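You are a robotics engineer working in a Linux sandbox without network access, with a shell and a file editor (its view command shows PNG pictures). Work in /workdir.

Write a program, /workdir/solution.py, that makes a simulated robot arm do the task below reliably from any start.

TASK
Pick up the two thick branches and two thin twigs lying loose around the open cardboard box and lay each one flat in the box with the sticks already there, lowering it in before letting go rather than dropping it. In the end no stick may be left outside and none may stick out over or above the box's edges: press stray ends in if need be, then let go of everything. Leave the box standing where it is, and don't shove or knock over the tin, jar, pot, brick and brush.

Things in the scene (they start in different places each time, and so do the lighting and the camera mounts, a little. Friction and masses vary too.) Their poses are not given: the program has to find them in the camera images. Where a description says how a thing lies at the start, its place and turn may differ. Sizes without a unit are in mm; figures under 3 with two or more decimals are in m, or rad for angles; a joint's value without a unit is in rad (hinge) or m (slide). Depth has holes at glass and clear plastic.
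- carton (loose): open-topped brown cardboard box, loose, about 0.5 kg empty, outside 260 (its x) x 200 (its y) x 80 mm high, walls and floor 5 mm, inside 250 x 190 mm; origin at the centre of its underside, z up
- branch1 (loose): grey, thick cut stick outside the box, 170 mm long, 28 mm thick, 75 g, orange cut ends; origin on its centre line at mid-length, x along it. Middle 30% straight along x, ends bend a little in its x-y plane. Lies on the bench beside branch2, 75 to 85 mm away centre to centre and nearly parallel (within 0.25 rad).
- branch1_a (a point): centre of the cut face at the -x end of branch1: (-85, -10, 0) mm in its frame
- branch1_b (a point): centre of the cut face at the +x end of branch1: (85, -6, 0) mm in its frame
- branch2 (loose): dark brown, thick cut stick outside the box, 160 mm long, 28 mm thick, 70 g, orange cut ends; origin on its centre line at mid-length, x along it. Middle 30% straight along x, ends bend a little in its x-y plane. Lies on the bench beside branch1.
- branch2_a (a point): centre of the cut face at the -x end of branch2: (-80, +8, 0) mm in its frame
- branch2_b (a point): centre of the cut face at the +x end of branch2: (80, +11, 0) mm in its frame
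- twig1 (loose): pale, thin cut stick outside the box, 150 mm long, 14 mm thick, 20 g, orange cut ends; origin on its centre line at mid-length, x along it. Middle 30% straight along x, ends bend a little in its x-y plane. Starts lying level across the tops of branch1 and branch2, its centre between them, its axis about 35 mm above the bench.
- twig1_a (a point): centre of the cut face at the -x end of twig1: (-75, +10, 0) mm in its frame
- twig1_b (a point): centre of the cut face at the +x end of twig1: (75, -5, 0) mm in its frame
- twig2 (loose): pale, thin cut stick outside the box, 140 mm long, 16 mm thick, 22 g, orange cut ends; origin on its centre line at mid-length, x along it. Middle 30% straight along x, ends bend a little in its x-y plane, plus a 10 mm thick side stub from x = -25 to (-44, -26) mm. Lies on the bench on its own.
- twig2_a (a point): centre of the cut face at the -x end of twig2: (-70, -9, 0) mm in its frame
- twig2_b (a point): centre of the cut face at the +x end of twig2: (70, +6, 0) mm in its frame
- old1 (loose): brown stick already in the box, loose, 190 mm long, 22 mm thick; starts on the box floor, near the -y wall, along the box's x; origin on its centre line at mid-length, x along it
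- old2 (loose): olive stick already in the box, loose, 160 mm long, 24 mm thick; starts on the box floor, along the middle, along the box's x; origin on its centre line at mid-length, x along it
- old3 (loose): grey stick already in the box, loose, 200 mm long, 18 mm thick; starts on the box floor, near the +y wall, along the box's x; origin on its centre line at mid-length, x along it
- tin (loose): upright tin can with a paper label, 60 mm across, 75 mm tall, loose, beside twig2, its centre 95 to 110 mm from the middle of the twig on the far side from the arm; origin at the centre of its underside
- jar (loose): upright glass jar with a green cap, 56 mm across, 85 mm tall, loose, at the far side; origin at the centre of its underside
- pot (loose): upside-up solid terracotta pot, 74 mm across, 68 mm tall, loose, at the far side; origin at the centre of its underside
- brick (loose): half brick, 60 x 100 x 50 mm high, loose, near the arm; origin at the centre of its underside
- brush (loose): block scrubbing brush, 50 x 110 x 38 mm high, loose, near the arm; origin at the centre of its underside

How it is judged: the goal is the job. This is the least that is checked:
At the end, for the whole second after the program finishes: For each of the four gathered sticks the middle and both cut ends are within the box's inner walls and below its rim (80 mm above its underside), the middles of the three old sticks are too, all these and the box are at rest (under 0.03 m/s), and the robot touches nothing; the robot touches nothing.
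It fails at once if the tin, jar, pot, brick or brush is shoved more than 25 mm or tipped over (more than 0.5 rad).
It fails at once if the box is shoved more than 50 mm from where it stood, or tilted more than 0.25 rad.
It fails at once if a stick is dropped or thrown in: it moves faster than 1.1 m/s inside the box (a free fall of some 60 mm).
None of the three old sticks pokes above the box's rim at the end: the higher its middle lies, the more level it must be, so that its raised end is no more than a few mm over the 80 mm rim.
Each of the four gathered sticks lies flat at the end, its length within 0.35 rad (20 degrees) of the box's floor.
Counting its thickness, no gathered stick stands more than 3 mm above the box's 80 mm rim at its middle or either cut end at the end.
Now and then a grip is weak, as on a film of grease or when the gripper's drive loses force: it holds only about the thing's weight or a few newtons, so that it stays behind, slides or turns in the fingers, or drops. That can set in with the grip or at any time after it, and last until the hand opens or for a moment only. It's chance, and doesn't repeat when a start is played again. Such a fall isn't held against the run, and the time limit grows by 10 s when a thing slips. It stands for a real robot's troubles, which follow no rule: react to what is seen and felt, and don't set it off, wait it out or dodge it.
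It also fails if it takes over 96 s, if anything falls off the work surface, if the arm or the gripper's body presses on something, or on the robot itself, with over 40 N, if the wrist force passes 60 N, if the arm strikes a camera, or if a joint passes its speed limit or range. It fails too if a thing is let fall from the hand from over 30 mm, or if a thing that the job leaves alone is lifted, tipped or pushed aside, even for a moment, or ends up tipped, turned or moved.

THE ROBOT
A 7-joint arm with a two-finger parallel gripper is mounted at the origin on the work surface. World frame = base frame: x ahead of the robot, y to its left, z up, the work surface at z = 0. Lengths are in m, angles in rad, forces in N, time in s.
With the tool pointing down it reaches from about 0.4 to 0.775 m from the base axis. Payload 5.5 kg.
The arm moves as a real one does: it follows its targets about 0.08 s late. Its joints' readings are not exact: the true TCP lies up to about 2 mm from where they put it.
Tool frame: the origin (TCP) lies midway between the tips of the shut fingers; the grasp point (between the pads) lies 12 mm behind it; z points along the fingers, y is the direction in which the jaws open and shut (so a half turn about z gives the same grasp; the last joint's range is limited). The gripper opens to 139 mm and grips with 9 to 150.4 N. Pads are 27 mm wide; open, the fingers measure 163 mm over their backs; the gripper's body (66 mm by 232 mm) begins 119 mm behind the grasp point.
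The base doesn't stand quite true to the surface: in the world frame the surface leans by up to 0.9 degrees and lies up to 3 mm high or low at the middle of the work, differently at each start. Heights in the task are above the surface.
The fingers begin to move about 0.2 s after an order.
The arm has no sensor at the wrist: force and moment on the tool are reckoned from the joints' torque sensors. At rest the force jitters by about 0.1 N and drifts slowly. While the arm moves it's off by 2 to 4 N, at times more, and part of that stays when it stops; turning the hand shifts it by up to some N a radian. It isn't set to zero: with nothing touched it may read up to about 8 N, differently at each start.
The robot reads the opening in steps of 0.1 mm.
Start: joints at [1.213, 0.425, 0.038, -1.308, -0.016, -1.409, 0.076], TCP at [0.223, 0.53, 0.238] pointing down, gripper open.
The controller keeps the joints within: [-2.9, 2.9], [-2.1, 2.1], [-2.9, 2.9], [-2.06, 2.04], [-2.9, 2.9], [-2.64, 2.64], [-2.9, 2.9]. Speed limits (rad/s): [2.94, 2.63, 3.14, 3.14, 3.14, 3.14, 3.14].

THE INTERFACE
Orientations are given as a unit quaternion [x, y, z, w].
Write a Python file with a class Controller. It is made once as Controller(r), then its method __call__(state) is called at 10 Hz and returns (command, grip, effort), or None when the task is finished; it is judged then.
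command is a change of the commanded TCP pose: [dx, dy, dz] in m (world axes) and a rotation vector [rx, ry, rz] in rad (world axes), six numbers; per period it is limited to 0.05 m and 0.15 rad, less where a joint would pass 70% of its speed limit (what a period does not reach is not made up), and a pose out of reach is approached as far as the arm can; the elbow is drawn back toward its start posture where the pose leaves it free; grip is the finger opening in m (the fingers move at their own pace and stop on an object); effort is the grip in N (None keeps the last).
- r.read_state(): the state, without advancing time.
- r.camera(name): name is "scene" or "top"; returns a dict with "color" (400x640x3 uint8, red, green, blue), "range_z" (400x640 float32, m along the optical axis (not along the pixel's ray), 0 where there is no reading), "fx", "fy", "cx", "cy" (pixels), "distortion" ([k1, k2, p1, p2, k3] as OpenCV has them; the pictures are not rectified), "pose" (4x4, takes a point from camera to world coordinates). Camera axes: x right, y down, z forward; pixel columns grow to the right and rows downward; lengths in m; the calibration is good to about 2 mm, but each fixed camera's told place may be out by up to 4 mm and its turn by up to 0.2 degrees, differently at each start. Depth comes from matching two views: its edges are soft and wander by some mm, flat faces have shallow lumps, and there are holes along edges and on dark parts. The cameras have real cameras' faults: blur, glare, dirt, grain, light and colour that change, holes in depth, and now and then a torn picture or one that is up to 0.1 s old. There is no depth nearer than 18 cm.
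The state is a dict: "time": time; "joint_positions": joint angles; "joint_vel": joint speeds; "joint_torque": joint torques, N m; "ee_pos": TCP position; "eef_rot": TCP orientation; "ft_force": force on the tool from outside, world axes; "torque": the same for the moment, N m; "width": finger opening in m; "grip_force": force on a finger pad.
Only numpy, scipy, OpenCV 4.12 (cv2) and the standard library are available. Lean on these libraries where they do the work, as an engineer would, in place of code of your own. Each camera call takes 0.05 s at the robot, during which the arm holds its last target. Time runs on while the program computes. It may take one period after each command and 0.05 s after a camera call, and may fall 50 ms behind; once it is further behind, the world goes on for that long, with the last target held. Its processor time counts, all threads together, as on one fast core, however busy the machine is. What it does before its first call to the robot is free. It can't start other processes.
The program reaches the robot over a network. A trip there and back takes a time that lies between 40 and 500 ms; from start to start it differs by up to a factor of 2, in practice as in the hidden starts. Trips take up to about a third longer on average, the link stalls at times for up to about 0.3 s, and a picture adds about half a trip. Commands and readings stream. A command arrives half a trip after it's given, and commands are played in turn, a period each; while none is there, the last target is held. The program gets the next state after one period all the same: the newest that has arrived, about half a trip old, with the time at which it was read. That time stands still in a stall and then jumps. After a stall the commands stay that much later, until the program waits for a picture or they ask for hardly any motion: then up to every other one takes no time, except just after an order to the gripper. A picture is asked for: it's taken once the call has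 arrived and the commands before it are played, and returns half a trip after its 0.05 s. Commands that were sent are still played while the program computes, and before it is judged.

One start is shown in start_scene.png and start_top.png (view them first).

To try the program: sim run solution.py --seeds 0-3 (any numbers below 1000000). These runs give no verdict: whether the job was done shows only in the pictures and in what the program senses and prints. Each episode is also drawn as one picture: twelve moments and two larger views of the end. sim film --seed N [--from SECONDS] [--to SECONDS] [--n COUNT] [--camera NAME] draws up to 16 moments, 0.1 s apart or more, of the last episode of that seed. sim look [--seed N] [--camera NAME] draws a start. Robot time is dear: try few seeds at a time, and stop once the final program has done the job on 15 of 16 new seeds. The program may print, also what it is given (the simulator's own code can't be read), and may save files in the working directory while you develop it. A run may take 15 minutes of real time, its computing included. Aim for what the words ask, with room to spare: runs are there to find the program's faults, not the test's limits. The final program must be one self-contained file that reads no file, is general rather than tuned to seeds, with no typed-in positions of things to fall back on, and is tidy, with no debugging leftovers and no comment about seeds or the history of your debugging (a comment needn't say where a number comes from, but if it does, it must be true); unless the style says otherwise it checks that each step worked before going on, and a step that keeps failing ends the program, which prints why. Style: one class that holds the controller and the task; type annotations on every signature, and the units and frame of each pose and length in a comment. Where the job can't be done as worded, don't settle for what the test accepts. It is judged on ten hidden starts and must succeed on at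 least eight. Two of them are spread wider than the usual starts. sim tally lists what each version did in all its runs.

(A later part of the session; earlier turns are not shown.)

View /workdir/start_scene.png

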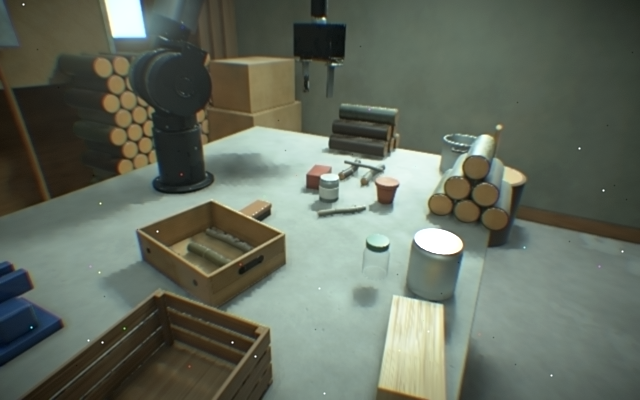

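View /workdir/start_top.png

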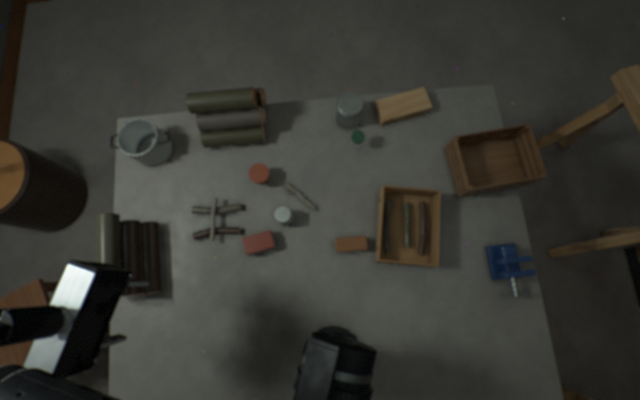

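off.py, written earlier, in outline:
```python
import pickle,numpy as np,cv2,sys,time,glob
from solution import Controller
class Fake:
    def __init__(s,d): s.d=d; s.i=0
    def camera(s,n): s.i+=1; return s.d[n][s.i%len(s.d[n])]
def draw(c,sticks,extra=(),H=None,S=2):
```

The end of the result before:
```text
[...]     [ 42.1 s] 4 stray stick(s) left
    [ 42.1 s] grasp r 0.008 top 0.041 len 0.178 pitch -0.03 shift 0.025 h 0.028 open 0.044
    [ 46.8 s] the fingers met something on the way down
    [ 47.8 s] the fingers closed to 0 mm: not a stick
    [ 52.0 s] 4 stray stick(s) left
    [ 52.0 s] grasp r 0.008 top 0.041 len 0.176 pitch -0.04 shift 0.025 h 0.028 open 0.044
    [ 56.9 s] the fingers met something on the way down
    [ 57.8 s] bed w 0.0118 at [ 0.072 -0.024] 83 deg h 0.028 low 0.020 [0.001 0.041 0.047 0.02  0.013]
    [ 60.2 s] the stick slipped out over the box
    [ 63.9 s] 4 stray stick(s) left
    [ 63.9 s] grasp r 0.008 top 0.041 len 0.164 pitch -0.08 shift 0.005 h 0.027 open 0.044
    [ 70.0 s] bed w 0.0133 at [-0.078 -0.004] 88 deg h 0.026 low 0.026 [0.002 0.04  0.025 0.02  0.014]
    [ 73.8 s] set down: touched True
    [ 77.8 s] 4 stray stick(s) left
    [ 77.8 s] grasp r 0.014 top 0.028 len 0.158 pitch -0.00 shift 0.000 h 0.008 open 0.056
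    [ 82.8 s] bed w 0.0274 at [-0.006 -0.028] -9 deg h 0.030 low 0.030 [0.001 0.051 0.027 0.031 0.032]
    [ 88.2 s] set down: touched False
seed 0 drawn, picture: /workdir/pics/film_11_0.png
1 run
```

```bash
cd /workdir; cat > lg.py <<'E'
import pickle,numpy as np,cv2,sys
from off import draw,Controller
np.set_printoptions(precision=1,suppress=True,linewidth=200)
def load(n):
    out=[]; f=open(f'data/r{n}.pkl','rb')
    try:
        while 1: out.append(pickle.load(f))
    except Exception: pass
    import os
    return out
if __name__=='__main__':
  L=load(sys.argv[1]); c=Controller(None)
  if len(sys.argv)>2:
    for e in L:
        if e[0]=='st':
            t=e[1]['time']
            if float(sys.argv[2])<=t<=float(sys.argv[3]): s=e[1]; print('%.2f'%t,e[2][:3]*1e3,(s['ee_pos']-e[2][:3])*1e3,s['ft_force'],'%.1f %.1f'%(s['width']*1e3,s['grip_force']),e[3],e[4])
        if e[0]=='say' and float(sys.argv[2])<=t<=float(sys.argv[3]): print(e[1])
  else:
    ims=[]; ex=[]
    for e in L:
        if e[0]=='bed': ex=[e[3].point+c._turned(e[2].line,e[3].yaw)]
        if e[0]=='look': c.heights=e[1].astype(np.float32); c.box=e[2]; ims.append(draw(c,e[3],ex)); ex=[]
    if len(ims)%2: ims.append(ims[0]*0)
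    cv2.imwrite('a.png',np.vstack([np.hstack(ims[i:i+2]) for i in range(0,len(ims),2)]))
E
ls -la data/r0.pkl; python3 lg.py 0; python3 lg.py 0 3 11;python3 lg.py 0 20.5 24.5; python3 lg.py 0 35.5 39
```

View /workdir/a.png

View /workdir/pics/film_11_0.png

```text
-rw-r--r-- 1 agent agent 67108864 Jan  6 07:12 data/r0.pkl
3.02 [560.   55.   68.1] [ 1.7  2.3 70.6] [ 4.7  0.  -2.3] 10.0 0.0 0.01 40.0
3.12 [560.   55.   41.3] [ 2.2  1.9 73.8] [ 5.   0.  -2.4] 10.0 0.0 0.01 40.0
3.22 [560.   55.   23.4] [ 2.3  2.1 58.7] [ 5.9  0.1 -3.6] 10.0 0.0 0.01 40.0
3.33 [560.   55.   14.5] [-0.3  1.8 33.1] [ 5.3 -0.1 -7. ] 10.0 0.0 0.01 40.0
3.42 [560.   55.   14.5] [-1.5  1.4 11.6] [ 4.6 -0.3 -7.1] 10.0 0.0 0.01 40.0
3.52 [560.   55.   14.5] [-1.6  1.4  1.3] [ 4.4  1.1 -6.2] 10.0 0.0 0.01 40.0
3.62 [560.   55.   14.5] [-0.9  1.3 -0.7] [ 3.7  0.4 -5.9] 10.0 0.0 0.01 40.0
3.72 [560.   55.   14.1] [0.5 1.  1.2] [ 4.3  0.5 -5.8] 10.0 0.0 0.01 40.0
3.82 [560.   55.   13.8] [1.  0.8 2.4] [ 4.4  0.3 -5.7] 10.0 0.0 0.01 40.0
3.92 [560.   55.   13.4] [0.8 0.7 2.3] [ 4.4  0.5 -5.8] 10.0 0.0 0.01 40.0
4.02 [560.   55.   13.1] [0.5 0.5 1.8] [ 4.1  1.1 -5.1] 10.0 0.0 0.01 40.0
4.12 [560.   55.   12.7] [0.2 0.4 1.4] [ 4.6  0.9 -5.1] 10.0 0.0 0.01 40.0
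4.22 [560.   55.   12.4] [0.2 0.3 1.3] [ 4.8  1.3 -4.9] 10.0 0.0 0.01 40.0
4.32 [560.  55.  12.] [0.3 0.3 1.4] [ 4.9  1.1 -5.1] 10.0 0.0 0.01 40.0
4.42 [560.   55.   11.7] [0.3 0.3 1.4] [ 4.6  1.  -5.4] 10.0 0.0 0.01 40.0
4.52 [560.   55.   11.3] [0.3 0.3 1.4] [ 4.7  0.7 -4.9] 10.0 0.0 0.01 40.0
4.62 [560.  55.  11.] [0.2 0.3 1.4] [ 4.5  0.6 -4.8] 10.0 0.0 0.01 40.0
4.72 [560.   55.   10.6] [0.2 0.3 1.4] [ 4.6  0.7 -4.6] 10.0 0.0 0.01 40.0
4.82 [560.   55.   10.3] [0.2 0.3 1.4] [ 4.5  0.5 -4.8] 10.0 0.0 0.01 40.0
4.92 [560.   55.    9.9] [0.2 0.3 1.4] [ 4.6  0.6 -4.9] 10.0 0.0 0.01 40.0
5.03 [560.   55.    9.6] [0.2 0.3 1.4] [ 4.3  0.5 -5. ] 10.0 0.0 0.01 40.0
5.12 [560.   55.    9.2] [0.2 0.3 1.4] [ 4.3  0.3 -4.8] 10.0 0.0 0.01 40.0
5.22 [560.   55.    8.9] [0.2 0.3 1.4] [ 4.2  0.  -4.3] 10.0 0.0 0.01 40.0
5.32 [560.   55.    8.5] [0.2 0.3 1.4] [ 4.4  0.1 -4.7] 10.0 0.0 0.01 40.0
5.42 [560.   55.    8.2] [0.2 0.3 1.4] [ 4.3  0.2 -4.4] 10.0 0.0 0.01 40.0
5.52 [560.   55.    7.8] [0.2 0.3 1.4] [ 4.4 -0.2 -4.5] 10.0 0.0 0.01 40.0
5.62 [560.   55.    7.5] [0.2 0.3 1.4] [ 4.3  0.  -4.5] 10.0 0.0 0.01 40.0
5.72 [560.   55.    7.1] [0.3 0.3 1.4] [ 4.7 -0.3 -4.7] 10.0 0.0 0.01 40.0
5.82 [560.   55.    6.8] [0.2 0.3 1.4] [ 4.5  0.1 -4.5] 10.0 0.0 0.01 40.0
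5.92 [560.   55.    6.4] [0.2 0.3 1.4] [ 4.9 -0.3 -4.5] 10.0 0.0 0.01 40.0
6.03 [560.   55.    6.1] [0.2 0.3 1.4] [ 4.8  0.1 -4.5] 10.0 0.0 0.01 40.0
6.12 [560.   55.    5.7] [0.2 0.3 1.4] [ 4.8  0.3 -5. ] 10.0 0.0 0.01 40.0
6.22 [560.   55.    5.4] [0.2 0.3 1.4] [ 5.2 -0.  -4.8] 10.0 0.0 0.01 40.0
6.32 [560.  55.   5.] [0.2 0.3 1.4] [ 5.1  0.3 -4.9] 10.0 0.0 0.01 40.0
6.42 [560.   55.    4.7] [0.2 0.3 1.4] [ 5.2  0.2 -4.7] 10.0 0.0 0.01 40.0
6.52 [560.   55.    4.3] [0.3 0.3 1.4] [ 5.2  0.2 -4.6] 10.0 0.0 0.01 40.0
6.62 [560.  55.   4.] [0.3 0.3 1.4] [ 5.   0.3 -4.4] 10.0 0.0 0.01 40.0
6.72 [560.   55.    3.6] [0.3 0.3 1.4] [ 5.1  0.7 -4.4] 10.0 0.0 0.01 40.0
6.82 [560.   55.    3.3] [0.3 0.3 1.5] [ 4.7  0.7 -4.6] 10.0 0.0 0.01 40.0
6.92 [560.  55.   4.] [0.3 0.3 0.6] [1.7 1.7 7.6] 10.0 6.1 0.01 40.0
bench touched -2.9 mm from where it was seen
grasp r 0.008 top 0.042 len 0.144 pitch 0.00 shift 0.000 h 0.028 open 0.044
7.02 [560.   55.   13.5] [ 0.3  0.3 -9. ] [ 1.3  1.9 10.6] 10.0 7.6 0.044 40.0
7.12 [560.   55.   32.6] [  0.3   0.3 -27.9] [ 3.9  1.1 -5.7] 10.0 0.0 0.044 40.0
7.22 [560.   55.   61.2] [ -1.5   0.1 -51.9] [ 5.3  1.6 -9.2] 10.0 0.0 0.044 40.0
7.32 [560.   55.   99.4] [ -2.   -0.1 -74.2] [ 5.5 -0.7 -8.9] 14.8 0.0 0.044 40.0
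7.42 [560.  55. 128.] [ -1.5   0.  -76.4] [ 4.5 -0.8 -8.8] 37.2 0.0 0.044 40.0
7.53 [560.2  58.6 147.1] [ -0.8  -3.4 -56.3] [ 5.4  0.4 -4.9] 43.4 0.0 0.044 40.0
7.62 [560.7  65.9 156.6] [  1.  -10.4 -34.1] [ 5.9 -0.  -3.8] 43.9 0.0 0.044 40.0
7.72 [561.1  76.8 156.6] [  1.4 -19.8 -10.6] [ 5.3 -0.8 -4.3] 44.0 0.0 0.044 40.0
7.82 [561.3  91.5 156.6] [  1.4 -28.7   1.2] [ 5.2 -2.6 -3.6] 44.0 0.0 0.044 40.0
7.92 [561.1 109.8 156.6] [  2.1 -36.5   4. ] [ 5.8 -2.7 -5.8] 44.0 0.0 0.044 40.0
8.02 [560.3 128.3 156.6] [  2.5 -42.4   3.3] [ 5.6 -2.5 -4.9] 44.0 0.0 0.044 40.0
8.12 [558.9 146.8 156.6] [  3.7 -43.6   2.8] [ 5.3 -2.9 -5. ] 44.0 0.0 0.044 40.0
8.22 [556.8 165.4 156.6] [  5.  -43.    2.5] [ 4.6 -2.  -4.8] 44.0 0.0 0.044 40.0
8.32 [554.1 184.  156.6] [  6.3 -42.7   2.4] [ 5.3 -3.2 -4.4] 44.0 0.0 0.044 40.0
8.42 [550.9 202.5 156.6] [  7.8 -42.6   2.5] [ 4.4 -3.7 -4.7] 44.0 0.0 0.044 40.0
8.52 [546.9 221.1 156.6] [  9.2 -42.6   2.5] [ 5.  -4.5 -4.8] 44.0 0.0 0.044 40.0
8.62 [543.4 235.9 156.6] [  9.7 -38.8   2.5] [ 5.1 -5.6 -5.5] 44.0 0.0 0.044 40.0
8.72 [540.4 247.  156.6] [  8.9 -31.3   2.5] [ 5.7 -4.6 -4.9] 44.0 0.0 0.044 40.0
8.82 [538.3 254.3 156.6] [  7.  -22.    2.2] [ 3.9 -2.8 -5.4] 44.0 0.0 0.044 40.0
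8.92 [537.2 258.  156.6] [  4.7 -13.2   2. ] [ 4.2 -4.6 -4.5] 44.0 0.0 0.044 40.0
9.02 [537.2 258.  156.6] [ 2.3 -4.8  2. ] [ 2.8 -5.  -5.3] 44.0 0.0 0.044 40.0
9.12 [537.2 258.  144.3] [ 1.  -0.5 14.4] [ 3.4 -5.3 -5. ] 44.0 0.0 0.044 40.0
9.22 [537.2 258.  119.8] [ 0.6  0.9 38.5] [ 4.2 -5.2 -3. ] 44.0 0.0 0.044 40.0
9.32 [537.2 258.   83. ] [ 1.7  1.2 67.1] [ 4.3 -4.  -0.2] 44.0 0.0 0.044 40.0
9.43 [537.2 258.   58.5] [ 2.5  0.7 70.4] [ 2.4 -5.4 -0.8] 44.0 0.0 0.044 40.0
9.45 [537.2 258.   46.2] [ 2.8  0.6 75.3] [ 4.  -4.7 -0.7] 44.0 0.0 0.044 40.0
9.62 [537.2 258.   46.2] [-0.2 -0.6 20.2] [ 5.2 -4.7 -7.5] 44.0 0.0 0.044 40.0
9.72 [537.2 258.   43.2] [-1.7 -1.3  3.9] [ 4.9 -5.5 -8.1] 44.0 0.0 0.044 40.0
9.82 [537.2 258.   40.2] [-1.5 -0.7  4.1] [ 4.  -5.3 -4.6] 44.0 0.0 0.044 40.0
9.92 [537.2 258.   46.2] [ 0.9  0.4 -0.9] [ 4.  -5.4 -2.6] 44.0 0.0 0.044 40.0
the fingers met something on the way down
10.02 [537.2 258.   49.2] [ 1.2  0.8 -5.4] [ 3.2 -5.7 -4.9] 44.0 0.0 0.044 40.0
10.12 [537.2 258.   49.2] [-0.   0.2 -4.4] [ 4.  -3.8 -4.9] 44.0 0.0 0.044 40.0
10.22 [537.2 258.   49.2] [ 0.1  0.2 -0.6] [ 3.9 -5.2 -5.5] 44.0 0.0 0.0 40.0
10.32 [537.2 258.   49.2] [1.  0.7 1.6] [ 4.3 -5.5 -5.2] 44.0 0.0 0.0 40.0
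10.42 [537.2 258.   49.2] [1.2 0.9 1.6] [ 4.3 -5.  -5.2] 44.0 0.0 0.0 40.0
10.53 [537.2 258.   49.2] [0.8 0.7 0.9] [ 4.  -4.7 -5.4] 37.6 0.0 0.0 40.0
10.62 [537.2 258.   49.2] [0.3 0.4 0.4] [ 4.3 -4.5 -5. ] 14.6 0.0 0.0 40.0
the fingers closed to 1 mm: not a stick
10.72 [537.2 258.   49.2] [0.1 0.2 0.4] [ 4.6 -4.6 -4.6] 1.5 0.0 0.044 40.0
10.82 [537.2 258.   49.2] [-0.   0.2  0.6] [ 4.5 -4.5 -4.4] 0.4 0.0 0.044 40.0
10.92 [537.2 258.   49.2] [-0.1  0.1  0.7] [ 4.5 -4.3 -4.5] 0.4 0.0 0.044 40.0
20.51 [ 471.7 -328.3  185.4] [ 62.  103.3   1. ] [ 4.6 -4.3 -5.8] 13.2 40.0 0.0 40.0
20.60 [ 450.1 -355.3  185.4] [65.5 94.7  1. ] [ 4.9 -4.3 -4.9] 13.2 40.0 0.0 40.0
20.70 [ 432.9 -374.6  185.4] [60.3 76.9  1. ] [ 4.9 -4.  -5.4] 13.2 40.0 0.0 40.0
20.80 [ 421.  -387.   185.4] [47.6 54.7  1. ] [ 1.9 -6.7 -5.7] 13.2 40.0 0.0 40.0
20.90 [ 414.9 -393.1  185.4] [31.7 33.8  1. ] [ 1.6 -6.3 -6.8] 13.2 40.0 0.0 40.0
21.00 [ 414.9 -393.1  185.4] [14.9 15.4  1. ] [ 2.6 -5.5 -4.7] 13.2 40.0 0.0 40.0
21.10 [ 414.9 -393.1  185.4] [3.4 3.7 1.1] [ 2.3 -6.  -5.2] 13.2 40.0 0.0 40.0
21.20 [ 414.9 -393.1  176.2] [-1.2 -0.9 10.1] [ 1.7 -5.6 -4.3] 13.2 40.0 0.0 40.0
21.50 [ 414.9 -393.1  158. ] [ 1.7  1.3 27.9] [ 2.9 -3.9 -2.9] 13.2 40.0 0.0 40.0
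21.59 [ 414.9 -393.1  130.5] [ 1.9  0.3 49.8] [ 3.5 -4.8 -2.3] 13.2 40.0 0.0 40.0
21.69 [ 414.9 -393.1   94. ] [ 1.7 -0.3 70.7] [ 2.1 -4.5 -1.4] 13.2 40.0 0.0 40.0
21.79 [ 414.9 -393.1   66.6] [ 1.6 -0.9 72.8] [ 2.8 -3.8 -1.2] 13.2 40.0 0.0 40.0
21.89 [ 414.9 -393.1   48.3] [ 1.8 -0.8 57. ] [ 4.4 -6.9 -5.7] 13.2 40.0 0.0 40.0
21.99 [ 414.9 -393.1   39.1] [-0.1  1.  34.2] [ 3.  -4.9 -7.3] 13.2 40.0 0.0 40.0
22.09 [ 414.9 -393.1   39.1] [-0.7  1.4 13.5] [ 3.2 -5.5 -6.5] 13.2 40.0 0.0 40.0
22.15 [ 414.9 -393.1   39.1] [-0.8  1.4  5.6] [ 3.2 -4.8 -6.5] 13.2 40.0 0.0 40.0
22.15 [ 414.9 -393.1   39.1] [-0.8  1.4  5.6] [ 3.2 -4.8 -6.5] 13.2 40.0 0.0 40.0
22.39 [ 414.9 -393.1   39.1] [0.4 0.6 0.6] [ 2.6 -4.1 -5.1] 13.2 40.0 0.0 10.0
22.49 [ 414.9 -393.1   39.1] [0.7 0.1 1.4] [ 2.7 -4.  -5.5] 13.2 40.0 0.0 10.0
22.59 [ 414.9 -393.1   37.9] [0.9 0.1 2.5] [ 2.7 -4.2 -5.2] 13.4 10.1 0.0 10.0
22.69 [ 414.9 -393.1   36.7] [0.6 0.2 3.3] [ 3.1 -4.5 -5.7] 13.7 10.0 0.0 10.0
22.80 [ 414.9 -393.1   35.5] [0.3 0.3 4.3] [ 3.5 -4.2 -5.8] 13.7 10.0 0.0 10.0
22.89 [ 414.9 -393.1   34.3] [0.4 0.2 5.2] [ 3.6 -4.  -5.3] 13.7 10.0 0.0 10.0
22.99 [ 414.9 -393.1   33.1] [0.5 0.1 5.5] [ 3.4 -5.  -4.8] 13.7 10.0 0.0 10.0
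23.09 [ 414.9 -393.1   31.9] [0.7 0.  5.9] [ 3.4 -5.8 -4.3] 13.7 10.0 0.0 10.0
23.19 [ 414.9 -393.1   30.7] [ 0.7 -0.   6. ] [ 2.4 -5.  -4.9] 13.7 10.0 0.0 10.0
23.29 [ 414.9 -393.1   29.5] [0.5 0.1 5.5] [ 2.6 -4.6 -4.6] 13.7 10.0 0.0 10.0
23.40 [ 414.9 -393.1   29.1] [0.3 0.3 4.2] [ 3.  -5.  -4.6] 13.7 10.0 0.0 10.0
23.49 [ 414.9 -393.1   29.1] [0.3 0.3 3. ] [ 3.  -4.4 -4.1] 13.7 10.0 0.0 10.0
23.59 [ 414.9 -393.1   29.1] [0.3 0.3 1.8] [ 3.6 -5.6 -4.3] 13.7 10.0 0.0 10.0
23.70 [ 414.9 -393.1   29.1] [0.2 0.4 0.7] [ 2.5 -5.9 -3.9] 13.7 10.1 0.0 10.0
set down: touched False
23.80 [ 414.9 -393.1   29.1] [0.2 0.2 0.5] [ 2.6 -5.9  1.7] 13.7 13.0 0.021167 10.0
23.89 [ 414.9 -393.1   29.1] [ 0.3 -0.   0.4] [ 2.7 -5.8  5.9] 13.7 15.1 0.021167 10.0
24.00 [ 414.9 -393.1   29.1] [ 0.3 -0.3  0.3] [ 2.5 -5.5 10.1] 13.7 17.2 0.021167 10.0
24.06 [ 414.9 -393.1   29.1] [ 0.3 -0.3  0.3] [ 2.7 -5.4  9.8] 13.7 17.1 0.021167 10.0
24.06 [ 414.9 -393.1   29.1] [ 0.3 -0.3  0.3] [ 2.7 -5.4  9.8] 13.7 17.1 0.021167 10.0
24.06 [ 414.9 -393.1   29.1] [ 0.3 -0.3  0.3] [ 2.7 -5.4  9.8] 13.7 17.1 0.021167 10.0
24.39 [ 414.9 -393.1   37.3] [-1.1 -1.1 -7.9] [-1.2 -7.6 10. ] 21.0 7.4 0.021167 10.0
24.49 [ 414.9 -393.1   53.7] [ -1.1  -1.1 -24.2] [-1.2 -7.8 10.3] 21.1 7.6 0.021167 10.0
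35.52 [ 504.7 -353.1  185.6] [2.1 3.5 1.2] [ 4.3 -1.6 -5.1] 27.4 40.0 0.0 40.0
35.62 [ 504.7 -353.1  177.1] [-0.5 -0.8  9.4] [ 4.1 -0.8 -5.6] 27.4 40.0 0.0 40.0
36.00 [ 504.7 -353.1  160.2] [ 0.8  1.5 25.7] [ 3.5  0.3 -2.1] 27.4 40.0 0.0 40.0
36.10 [ 504.7 -353.1  134.8] [ 1.1  0.4 46.1] [ 4.8  0.7 -1.2] 27.4 40.0 0.0 40.0
36.20 [ 504.7 -353.1  100.9] [ 1.2 -0.2 65.7] [ 5.   1.  -2.3] 27.4 40.0 0.0 40.0
36.30 [ 504.7 -353.1   75.6] [ 1.2 -0.7 67.6] [ 4.4  1.1 -3.1] 27.4 40.0 0.0 40.0
36.40 [ 504.7 -353.1   58.6] [ 1.3 -0.6 52.8] [ 5.7  0.9 -6.3] 27.4 40.0 0.0 40.0
36.50 [ 504.7 -353.1   50.2] [-0.7  0.5 31.7] [ 4.6  0.6 -8.7] 27.4 40.0 0.0 40.0
36.60 [ 504.7 -353.1   50.2] [-1.5  0.6 12.7] [ 4.3  0.6 -6.3] 27.4 40.0 0.0 40.0
36.70 [ 504.7 -353.1   50.2] [-1.  1.  2.] [ 4.3  0.6 -6.3] 27.4 40.0 0.0 10.0
36.80 [ 504.7 -353.1   50.2] [-0.3  1.3 -0.3] [ 4.6  0.2 -5.1] 27.8 10.0 0.0 10.0
36.90 [ 504.7 -353.1   49. ] [0.5 0.6 1.8] [ 5.2  0.8 -5. ] 27.8 10.0 0.0 10.0
37.01 [ 504.7 -353.1   47.8] [0.7 0.2 3.6] [ 5.   0.9 -5.5] 27.8 10.0 0.0 10.0
37.10 [ 504.7 -353.1   46.6] [0.7 0.1 4.3] [ 5.1  0.7 -5.2] 27.8 10.0 0.0 10.0
37.20 [ 504.7 -353.1   45.4] [0.8 0.1 4.7] [ 5.2 -0.1 -4.6] 27.8 10.0 0.0 10.0
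37.30 [ 504.7 -353.1   44.2] [0.8 0.  4.6] [ 5.  -0.3 -4.4] 27.8 10.0 0.0 10.0
37.40 [ 504.7 -353.1   43. ] [0.6 0.2 4.1] [ 5.6 -0.4 -4.2] 27.8 10.0 0.0 10.0
37.50 [ 504.7 -353.1   41.8] [0.3 0.3 3.6] [ 5.9 -0.8 -4.3] 27.8 10.0 0.0 10.0
37.60 [ 504.7 -353.1   40.6] [0.3 0.3 3.4] [ 5.7 -0.7 -4.7] 27.8 10.0 0.0 10.0
37.70 [ 504.7 -353.1   39.4] [0.3 0.3 3.4] [ 4.9 -0.7 -4.2] 27.8 10.0 0.0 10.0
37.81 [ 504.7 -353.1   38.2] [0.3 0.3 3.3] [ 4.8 -0.4 -3.6] 27.8 10.0 0.0 10.0
37.90 [ 504.7 -353.1   37. ] [0.3 0.3 3.4] [ 4.7 -0.7 -3.6] 27.8 10.0 0.0 10.0
38.00 [ 504.7 -353.1   35.8] [0.3 0.3 3.3] [ 4.8  0.2 -4.5] 27.8 10.0 0.0 10.0
38.10 [ 504.7 -353.1   38.2] [ 0.2  0.2 -0.1] [3.8 0.5 1.6] 27.8 10.0 0.0 10.0
set down: touched True
38.21 [ 504.7 -353.1   38.2] [ 0.2 -0.  -1.1] [ 4.4 -0.4  3.1] 27.8 10.0 0.035398 10.0
38.30 [ 504.7 -353.1   38.2] [ 0.2 -0.  -1.1] [ 5.1 -0.3  2.2] 27.8 10.0 0.035398 10.0
38.40 [ 504.7 -353.1   38.2] [ 0.2  0.2 -0.9] [ 5.3 -0.7 -1.8] 27.8 10.0 0.035398 10.0
38.50 [ 504.7 -353.1   38.2] [ 0.3  0.3 -0.7] [ 5.9 -0.7 -4.3] 31.5 0.2 0.035398 10.0
38.60 [ 504.7 -353.1   45.8] [ 0.4  0.4 -7.8] [ 5.5 -0.3 -4.9] 35.0 0.1 0.035398 10.0
38.70 [ 504.7 -353.1   61. ] [  0.4   0.3 -22.6] [ 6.6 -0.5 -5.9] 35.4 0.1 0.035398 10.0
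38.81 [ 504.7 -353.1   83.8] [ -1.6   1.6 -40.9] [ 5.2 -0.3 -8.8] 35.4 0.0 0.035398 10.0
38.90 [ 504.7 -353.1  114.3] [ -1.3   1.4 -58.9] [ 6.   0.8 -8.4] 35.4 0.0 0.035398 10.0
39.00 [ 504.7 -353.1  137.1] [ -0.7   0.9 -60.1] [ 4.3  0.8 -6.9] 35.4 0.0 0.035398 10.0
```

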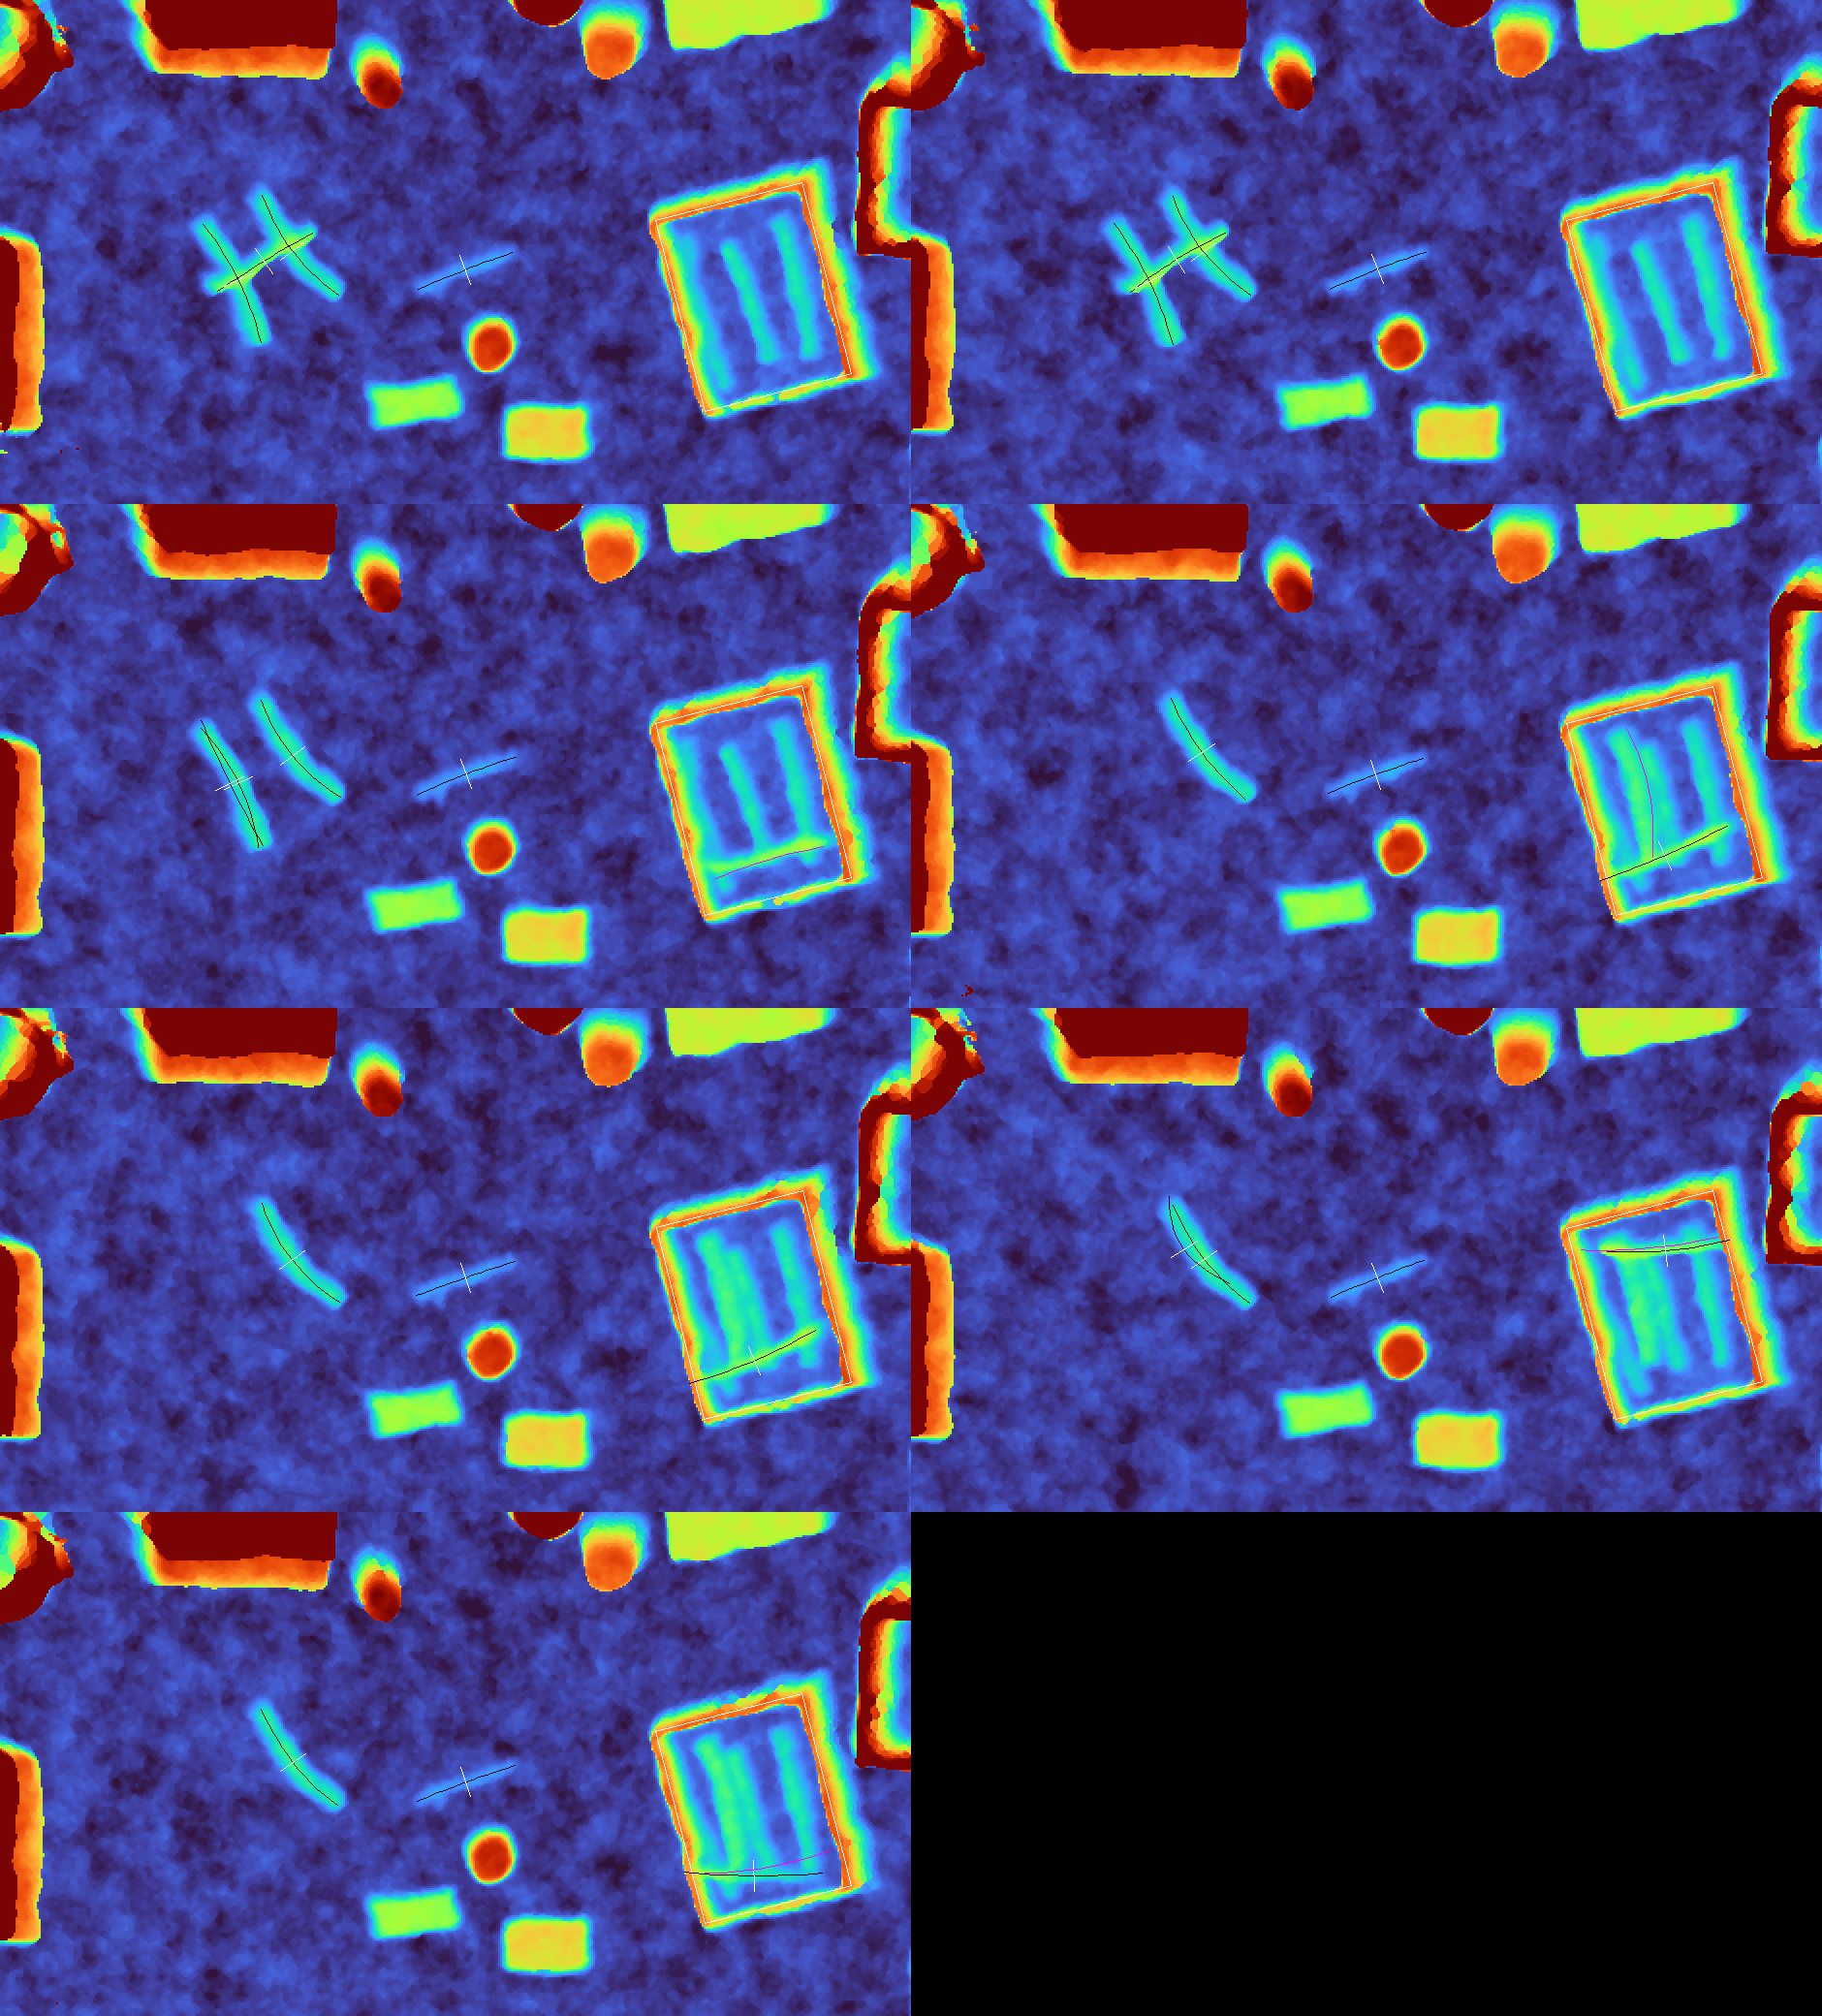

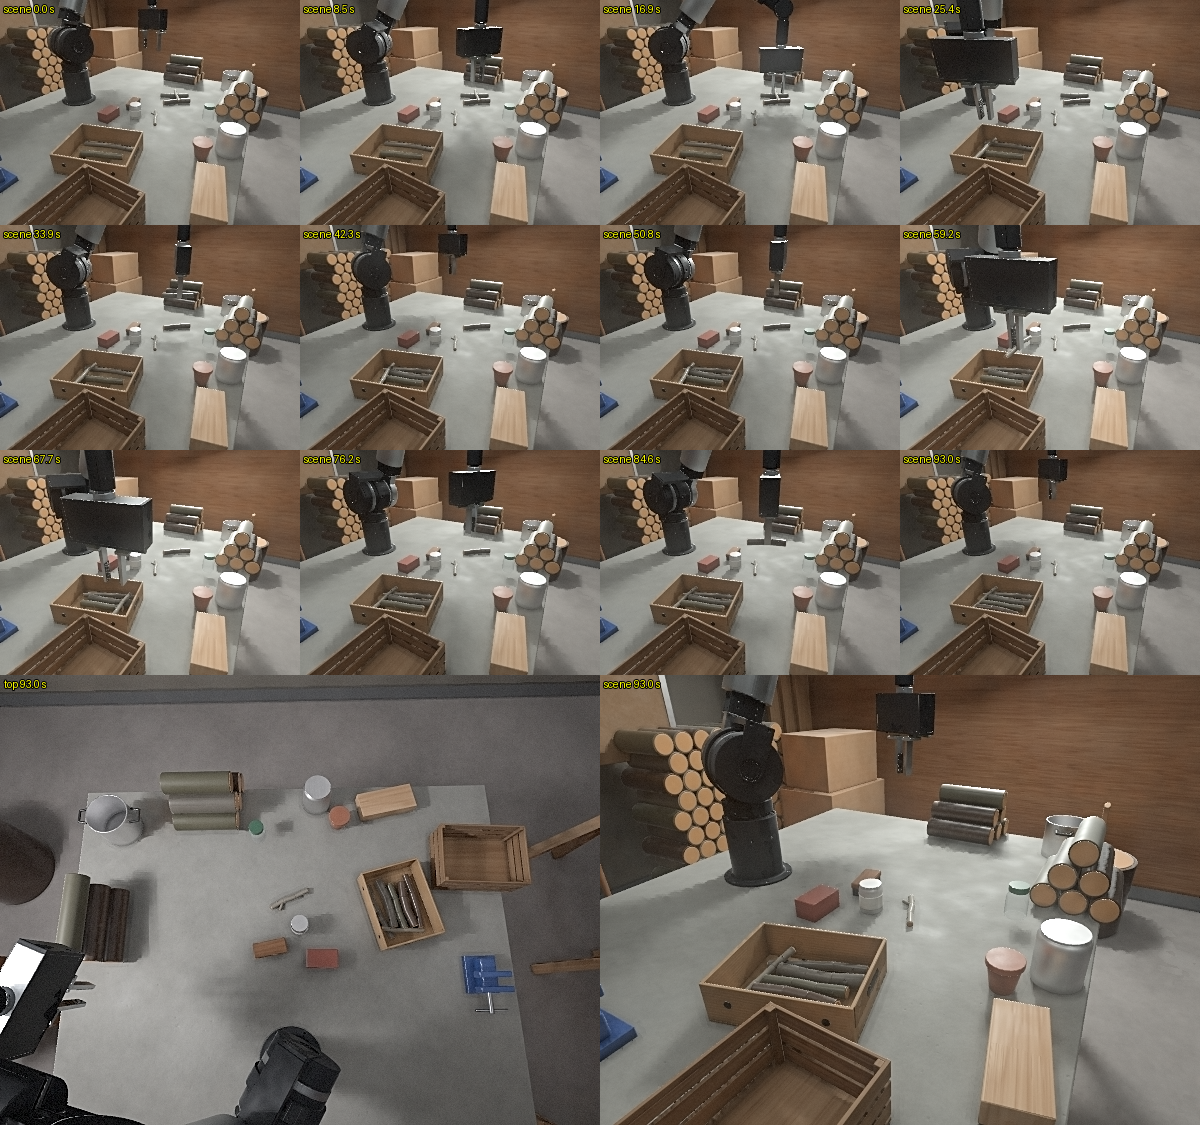

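```bash
cd /workdir; sim tally; cat > held.py <<'E'
from lg import *
from off import Fake
from scipy.spatial.transform import Rotation as R
rows=[]
for n in sys.argv[1:]:
  for e in load(n):
    if e[0]=='pic' and e[1]=='scene' and e[3]['time']>1:
        f=dict(e[2]); f['range_z']=f['range_z'].astype(np.float32)
        c=Controller(Fake({'scene':[f]})); P=c._cloud('scene',1); T=(P-e[4][:3])@c._rotation(e[4]).as_matrix()
        Q=T.reshape(-1,3); Q=Q[(abs(Q[:,0])<.13)&(abs(Q[:,1])<.04)&(abs(Q[:,2])<.11)]
        a=np.zeros((240,270,3),np.uint8); b=a.copy()
        for im,k in((a,2),(b,1)):
            im[120]=60; im[:,135]=60
            for q in Q: cv2.circle(im,(int(135+q[0]*1e3),int(120+q[k]*1e3)),1,(255,255,255) if abs(q[1])<.02 else (0,0,255),-1)
        v,u=np.unravel_index(np.nanargmin(np.linalg.norm(T,axis=2)),T.shape[:2])
        col=cv2.getRectSubPix(f['color'],(135,120),(float(u),float(v)))[...,::-1]
        rows.append(np.hstack([cv2.resize(col,None,fx=2,fy=2),a,b]))
if len(rows)%2: rows.append(rows[0]*0)
cv2.imwrite('b.png',np.vstack([np.hstack(rows[i:i+2]) for i in range(0,len(rows),2)]))
E
python3 held.py 0; python3 lg.py 0 56 60.5 | cut -c1-120
```

View /workdir/b.png

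```text
version 1, probe.py: 1 runs, on seeds 0; peak wrist force 0 N, highest fall 0 mm, largest shift of a thing to be left alone 0 mm
version 2, probe.py: 7 runs, on seeds 1-7; peak wrist force 0 N, highest fall 0 mm, largest shift of a thing to be left alone 0 mm
version 3, probe2.py: 1 runs, on seeds 2; peak wrist force 60 N, highest fall 0 mm, largest shift of a thing to be left alone 0 mm
version 4, probe2.py: 1 runs, on seeds 2; peak wrist force 56 N, highest fall 0 mm, largest shift of a thing to be left alone 0 mm
version 5, dev.py: 1 runs, on seeds 0; peak wrist force 41 N, highest fall 5 mm, largest shift of a thing to be left alone 0 mm
The program as it stands hasn't run.
56.04 [ 428.9 -396.9   39.9] [ 1.1  2.  20.2] [ 3.8 -5.1 -7.8] 44.0 0.0 0.044 40.0
56.14 [ 428.9 -396.9   39.9] [-0.3  3.   1.6] [ 2.9 -5.5 -8.6] 44.0 0.0 0.044 40.0
56.24 [ 428.9 -396.9   39.9] [-0.1  2.7 -2. ] [ 2.7 -5.1 -6.7] 44.0 0.0 0.044 40.0
56.34 [ 428.9 -396.9   36.9] [1.1 0.7 3.8] [ 3.  -5.2 -5.5] 44.0 0.0 0.044 40.0
56.44 [ 428.9 -396.9   33.9] [ 1.6 -0.   8.3] [ 3.5 -4.6 -5.2] 44.0 0.0 0.044 40.0
56.54 [ 428.9 -396.9   30.9] [ 1.6 -0.3  9.7] [ 4.1 -4.4 -3.9] 44.0 0.0 0.044 40.0
56.64 [ 428.9 -396.9   27.9] [ 1.2 -0.1  9.3] [ 3.4 -4.6 -3.1] 44.0 0.0 0.044 40.0
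56.74 [ 428.9 -396.9   27.9] [0.7 0.1 5.3] [ 3.3 -4.5 -3.7] 44.0 0.0 0.044 40.0
56.84 [ 428.9 -396.9   33.9] [ 0.4  0.2 -4.2] [ 0.7 -2.2 26.1] 44.0 15.8 0.044 40.0
the fingers met something on the way down
56.94 [ 428.9 -396.9   36.9] [ 0.7 -1.  -7.3] [ 1.  -1.6 34.9] 44.0 19.5 0.044 40.0
57.04 [ 428.9 -396.9   36.9] [ 0.2 -0.2 -5.6] [ 3.  -4.1 -4.5] 44.0 0.0 0.044 40.0
57.15 [ 428.9 -396.9   36.9] [-0.5  0.8 -1.8] [ 3.4 -5.  -4.9] 44.0 0.0 0.0 40.0
57.25 [ 428.9 -396.9   36.9] [0.3 0.2 0.3] [ 3.  -4.7 -4.8] 44.0 0.0 0.0 40.0
57.34 [ 428.9 -396.9   36.9] [ 0.8 -0.1  0.6] [ 3.  -4.7 -5. ] 44.0 0.0 0.0 40.0
57.44 [ 428.9 -396.9   36.9] [0.5 0.1 0.3] [ 3.4 -4.7 -4.7] 39.2 0.0 0.0 40.0
57.54 [ 428.9 -396.9   36.9] [0.2 0.3 0.3] [ 3.3 -4.9 -4.7] 14.6 0.0 0.0 40.0
57.64 [ 428.9 -396.9   36.9] [0.1 0.5 0.4] [ 3.5 -4.9 -5.1] 11.8 38.8 0.0 40.0
57.74 [ 428.9 -396.9   36.9] [-0.1  0.6  0.6] [ 3.5 -5.1 -4.9] 11.8 38.8 0.0 40.0
bed w 0.0118 at [ 0.072 -0.024] 83 deg h 0.028 low 0.020 [0.001 0.041 0.047 0.02  0.013]
57.84 [ 428.9 -396.9   46.1] [-0.2  0.7 -8.7] [ 3.7 -4.9 -5.1] 11.8 38.8 0.0 40.0
57.95 [ 428.9 -396.9   64.7] [  0.1   0.5 -27.1] [ 3.7 -4.8 -7. ] 11.8 38.8 0.0 40.0
58.04 [ 428.9 -396.9   92.5] [ -1.2   1.4 -50.4] [ 3.9 -3.5 -8.3] 11.8 38.8 0.0 40.0
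58.15 [ 428.9 -396.9  129.6] [ -1.4   1.6 -70.2] [ 2.1 -4.9 -8.2] 11.8 38.8 0.0 40.0
58.24 [ 428.9 -396.9  157.4] [ -0.9   1.3 -74. ] [ 3.2 -5.8 -8.2] 11.8 38.8 0.0 40.0
58.35 [ 437.3 -396.8  175.9] [ -8.7   0.8 -54.5] [ 4.  -4.8 -4.7] 11.8 38.8 0.0 40.0
58.45 [ 454.1 -396.1  185.2] [-23.9  -1.3 -30.5] [ 2.5 -4.8 -3.8] 11.8 38.8 0.0 40.0
58.54 [ 479.7 -394.2  185.2] [-44.1  -4.   -8.7] [ 1.5 -3.6 -3.7] 11.8 38.8 0.0 40.0
58.64 [ 514.2 -389.8  185.2] [-64.8  -8.9   4.9] [-0.7 -5.4 -3.1] 11.8 38.8 0.0 40.0
58.74 [ 540.4 -385.1  185.2] [-68.1 -12.6   8.1] [-0.1 -5.2 -6.3] 11.8 38.8 0.0 40.0
58.84 [ 557.9 -381.3  185.2] [-54.3 -12.4   6.8] [ 2.4 -4.8 -4.9] 11.8 38.8 0.0 40.0
58.94 [ 566.6 -379.2  185.2] [-33.3  -8.2   2.1] [ 4.3 -5.4 -5. ] 11.8 38.8 0.0 40.0
59.04 [ 566.6 -379.2  185.2] [-13.3  -2.9  -0.8] [ 3.9 -5.7 -4.9] 11.8 38.8 0.0 40.0
59.15 [ 566.6 -379.2  176. ] [-1.4 -0.1  8.3] [ 3.6 -5.5 -5.2] 11.8 38.8 0.0 40.0
59.38 [ 566.6 -379.2  157.6] [ 0.4 -0.1 29.7] [ 2.3 -4.4 -4.2] 11.8 38.8 0.0 40.0
59.48 [ 566.6 -379.2  130. ] [ 0.4 -0.5 51.5] [ 2.7 -4.4 -2.2] 11.8 38.8 0.0 40.0
59.58 [ 566.6 -379.2   93.2] [ 0.6 -0.5 72.7] [ 1.7 -4.8 -1.9] 11.8 38.8 0.0 40.0
59.67 [ 566.6 -379.2   65.6] [ 1.  -1.2 76.8] [ 3.7 -4.5 -2.1] 11.8 38.8 0.0 40.0
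59.77 [ 566.6 -379.2   47.2] [ 1.1 -1.6 61.9] [ 2.2 -6.9 -4.6] 11.8 38.8 0.0 40.0
59.88 [ 566.6 -379.2   38. ] [-0.7 -0.4 38.1] [ 2.4 -6.1 -6.2] 11.8 38.8 0.0 40.0
59.98 [ 566.6 -379.2   38. ] [-1.8  0.1 15.1] [ 3.2 -6.9 -6.7] 11.8 38.8 0.0 40.0
60.08 [ 566.6 -379.2   38. ] [-1.3  0.8  2.9] [ 2.  -5.6 -1.8] 11.2 39.5 0.0 40.0
the stick slipped out over the box
60.18 [ 566.6 -379.2   45.7] [ 0.1 -1.5 -5.1] [-0.1 -5.1 38. ] 4.0 29.7 0.0 40.0
60.27 [ 566.6 -379.2   60.9] [  2.   -2.  -18.9] [ 2.9 -4.4 16.7] 0.7 13.7 0.0 40.0
60.38 [ 566.6 -379.2   83.8] [  0.4  -0.2 -39.3] [ 1.6 -4.9 -8.7] 0.4 0.0 0.0 40.0
60.48 [ 566.6 -379.2  114.2] [ -1.1   1.4 -59. ] [ 2.8 -5.  -9. ] 0.4 0.0 0.0 40.0
```

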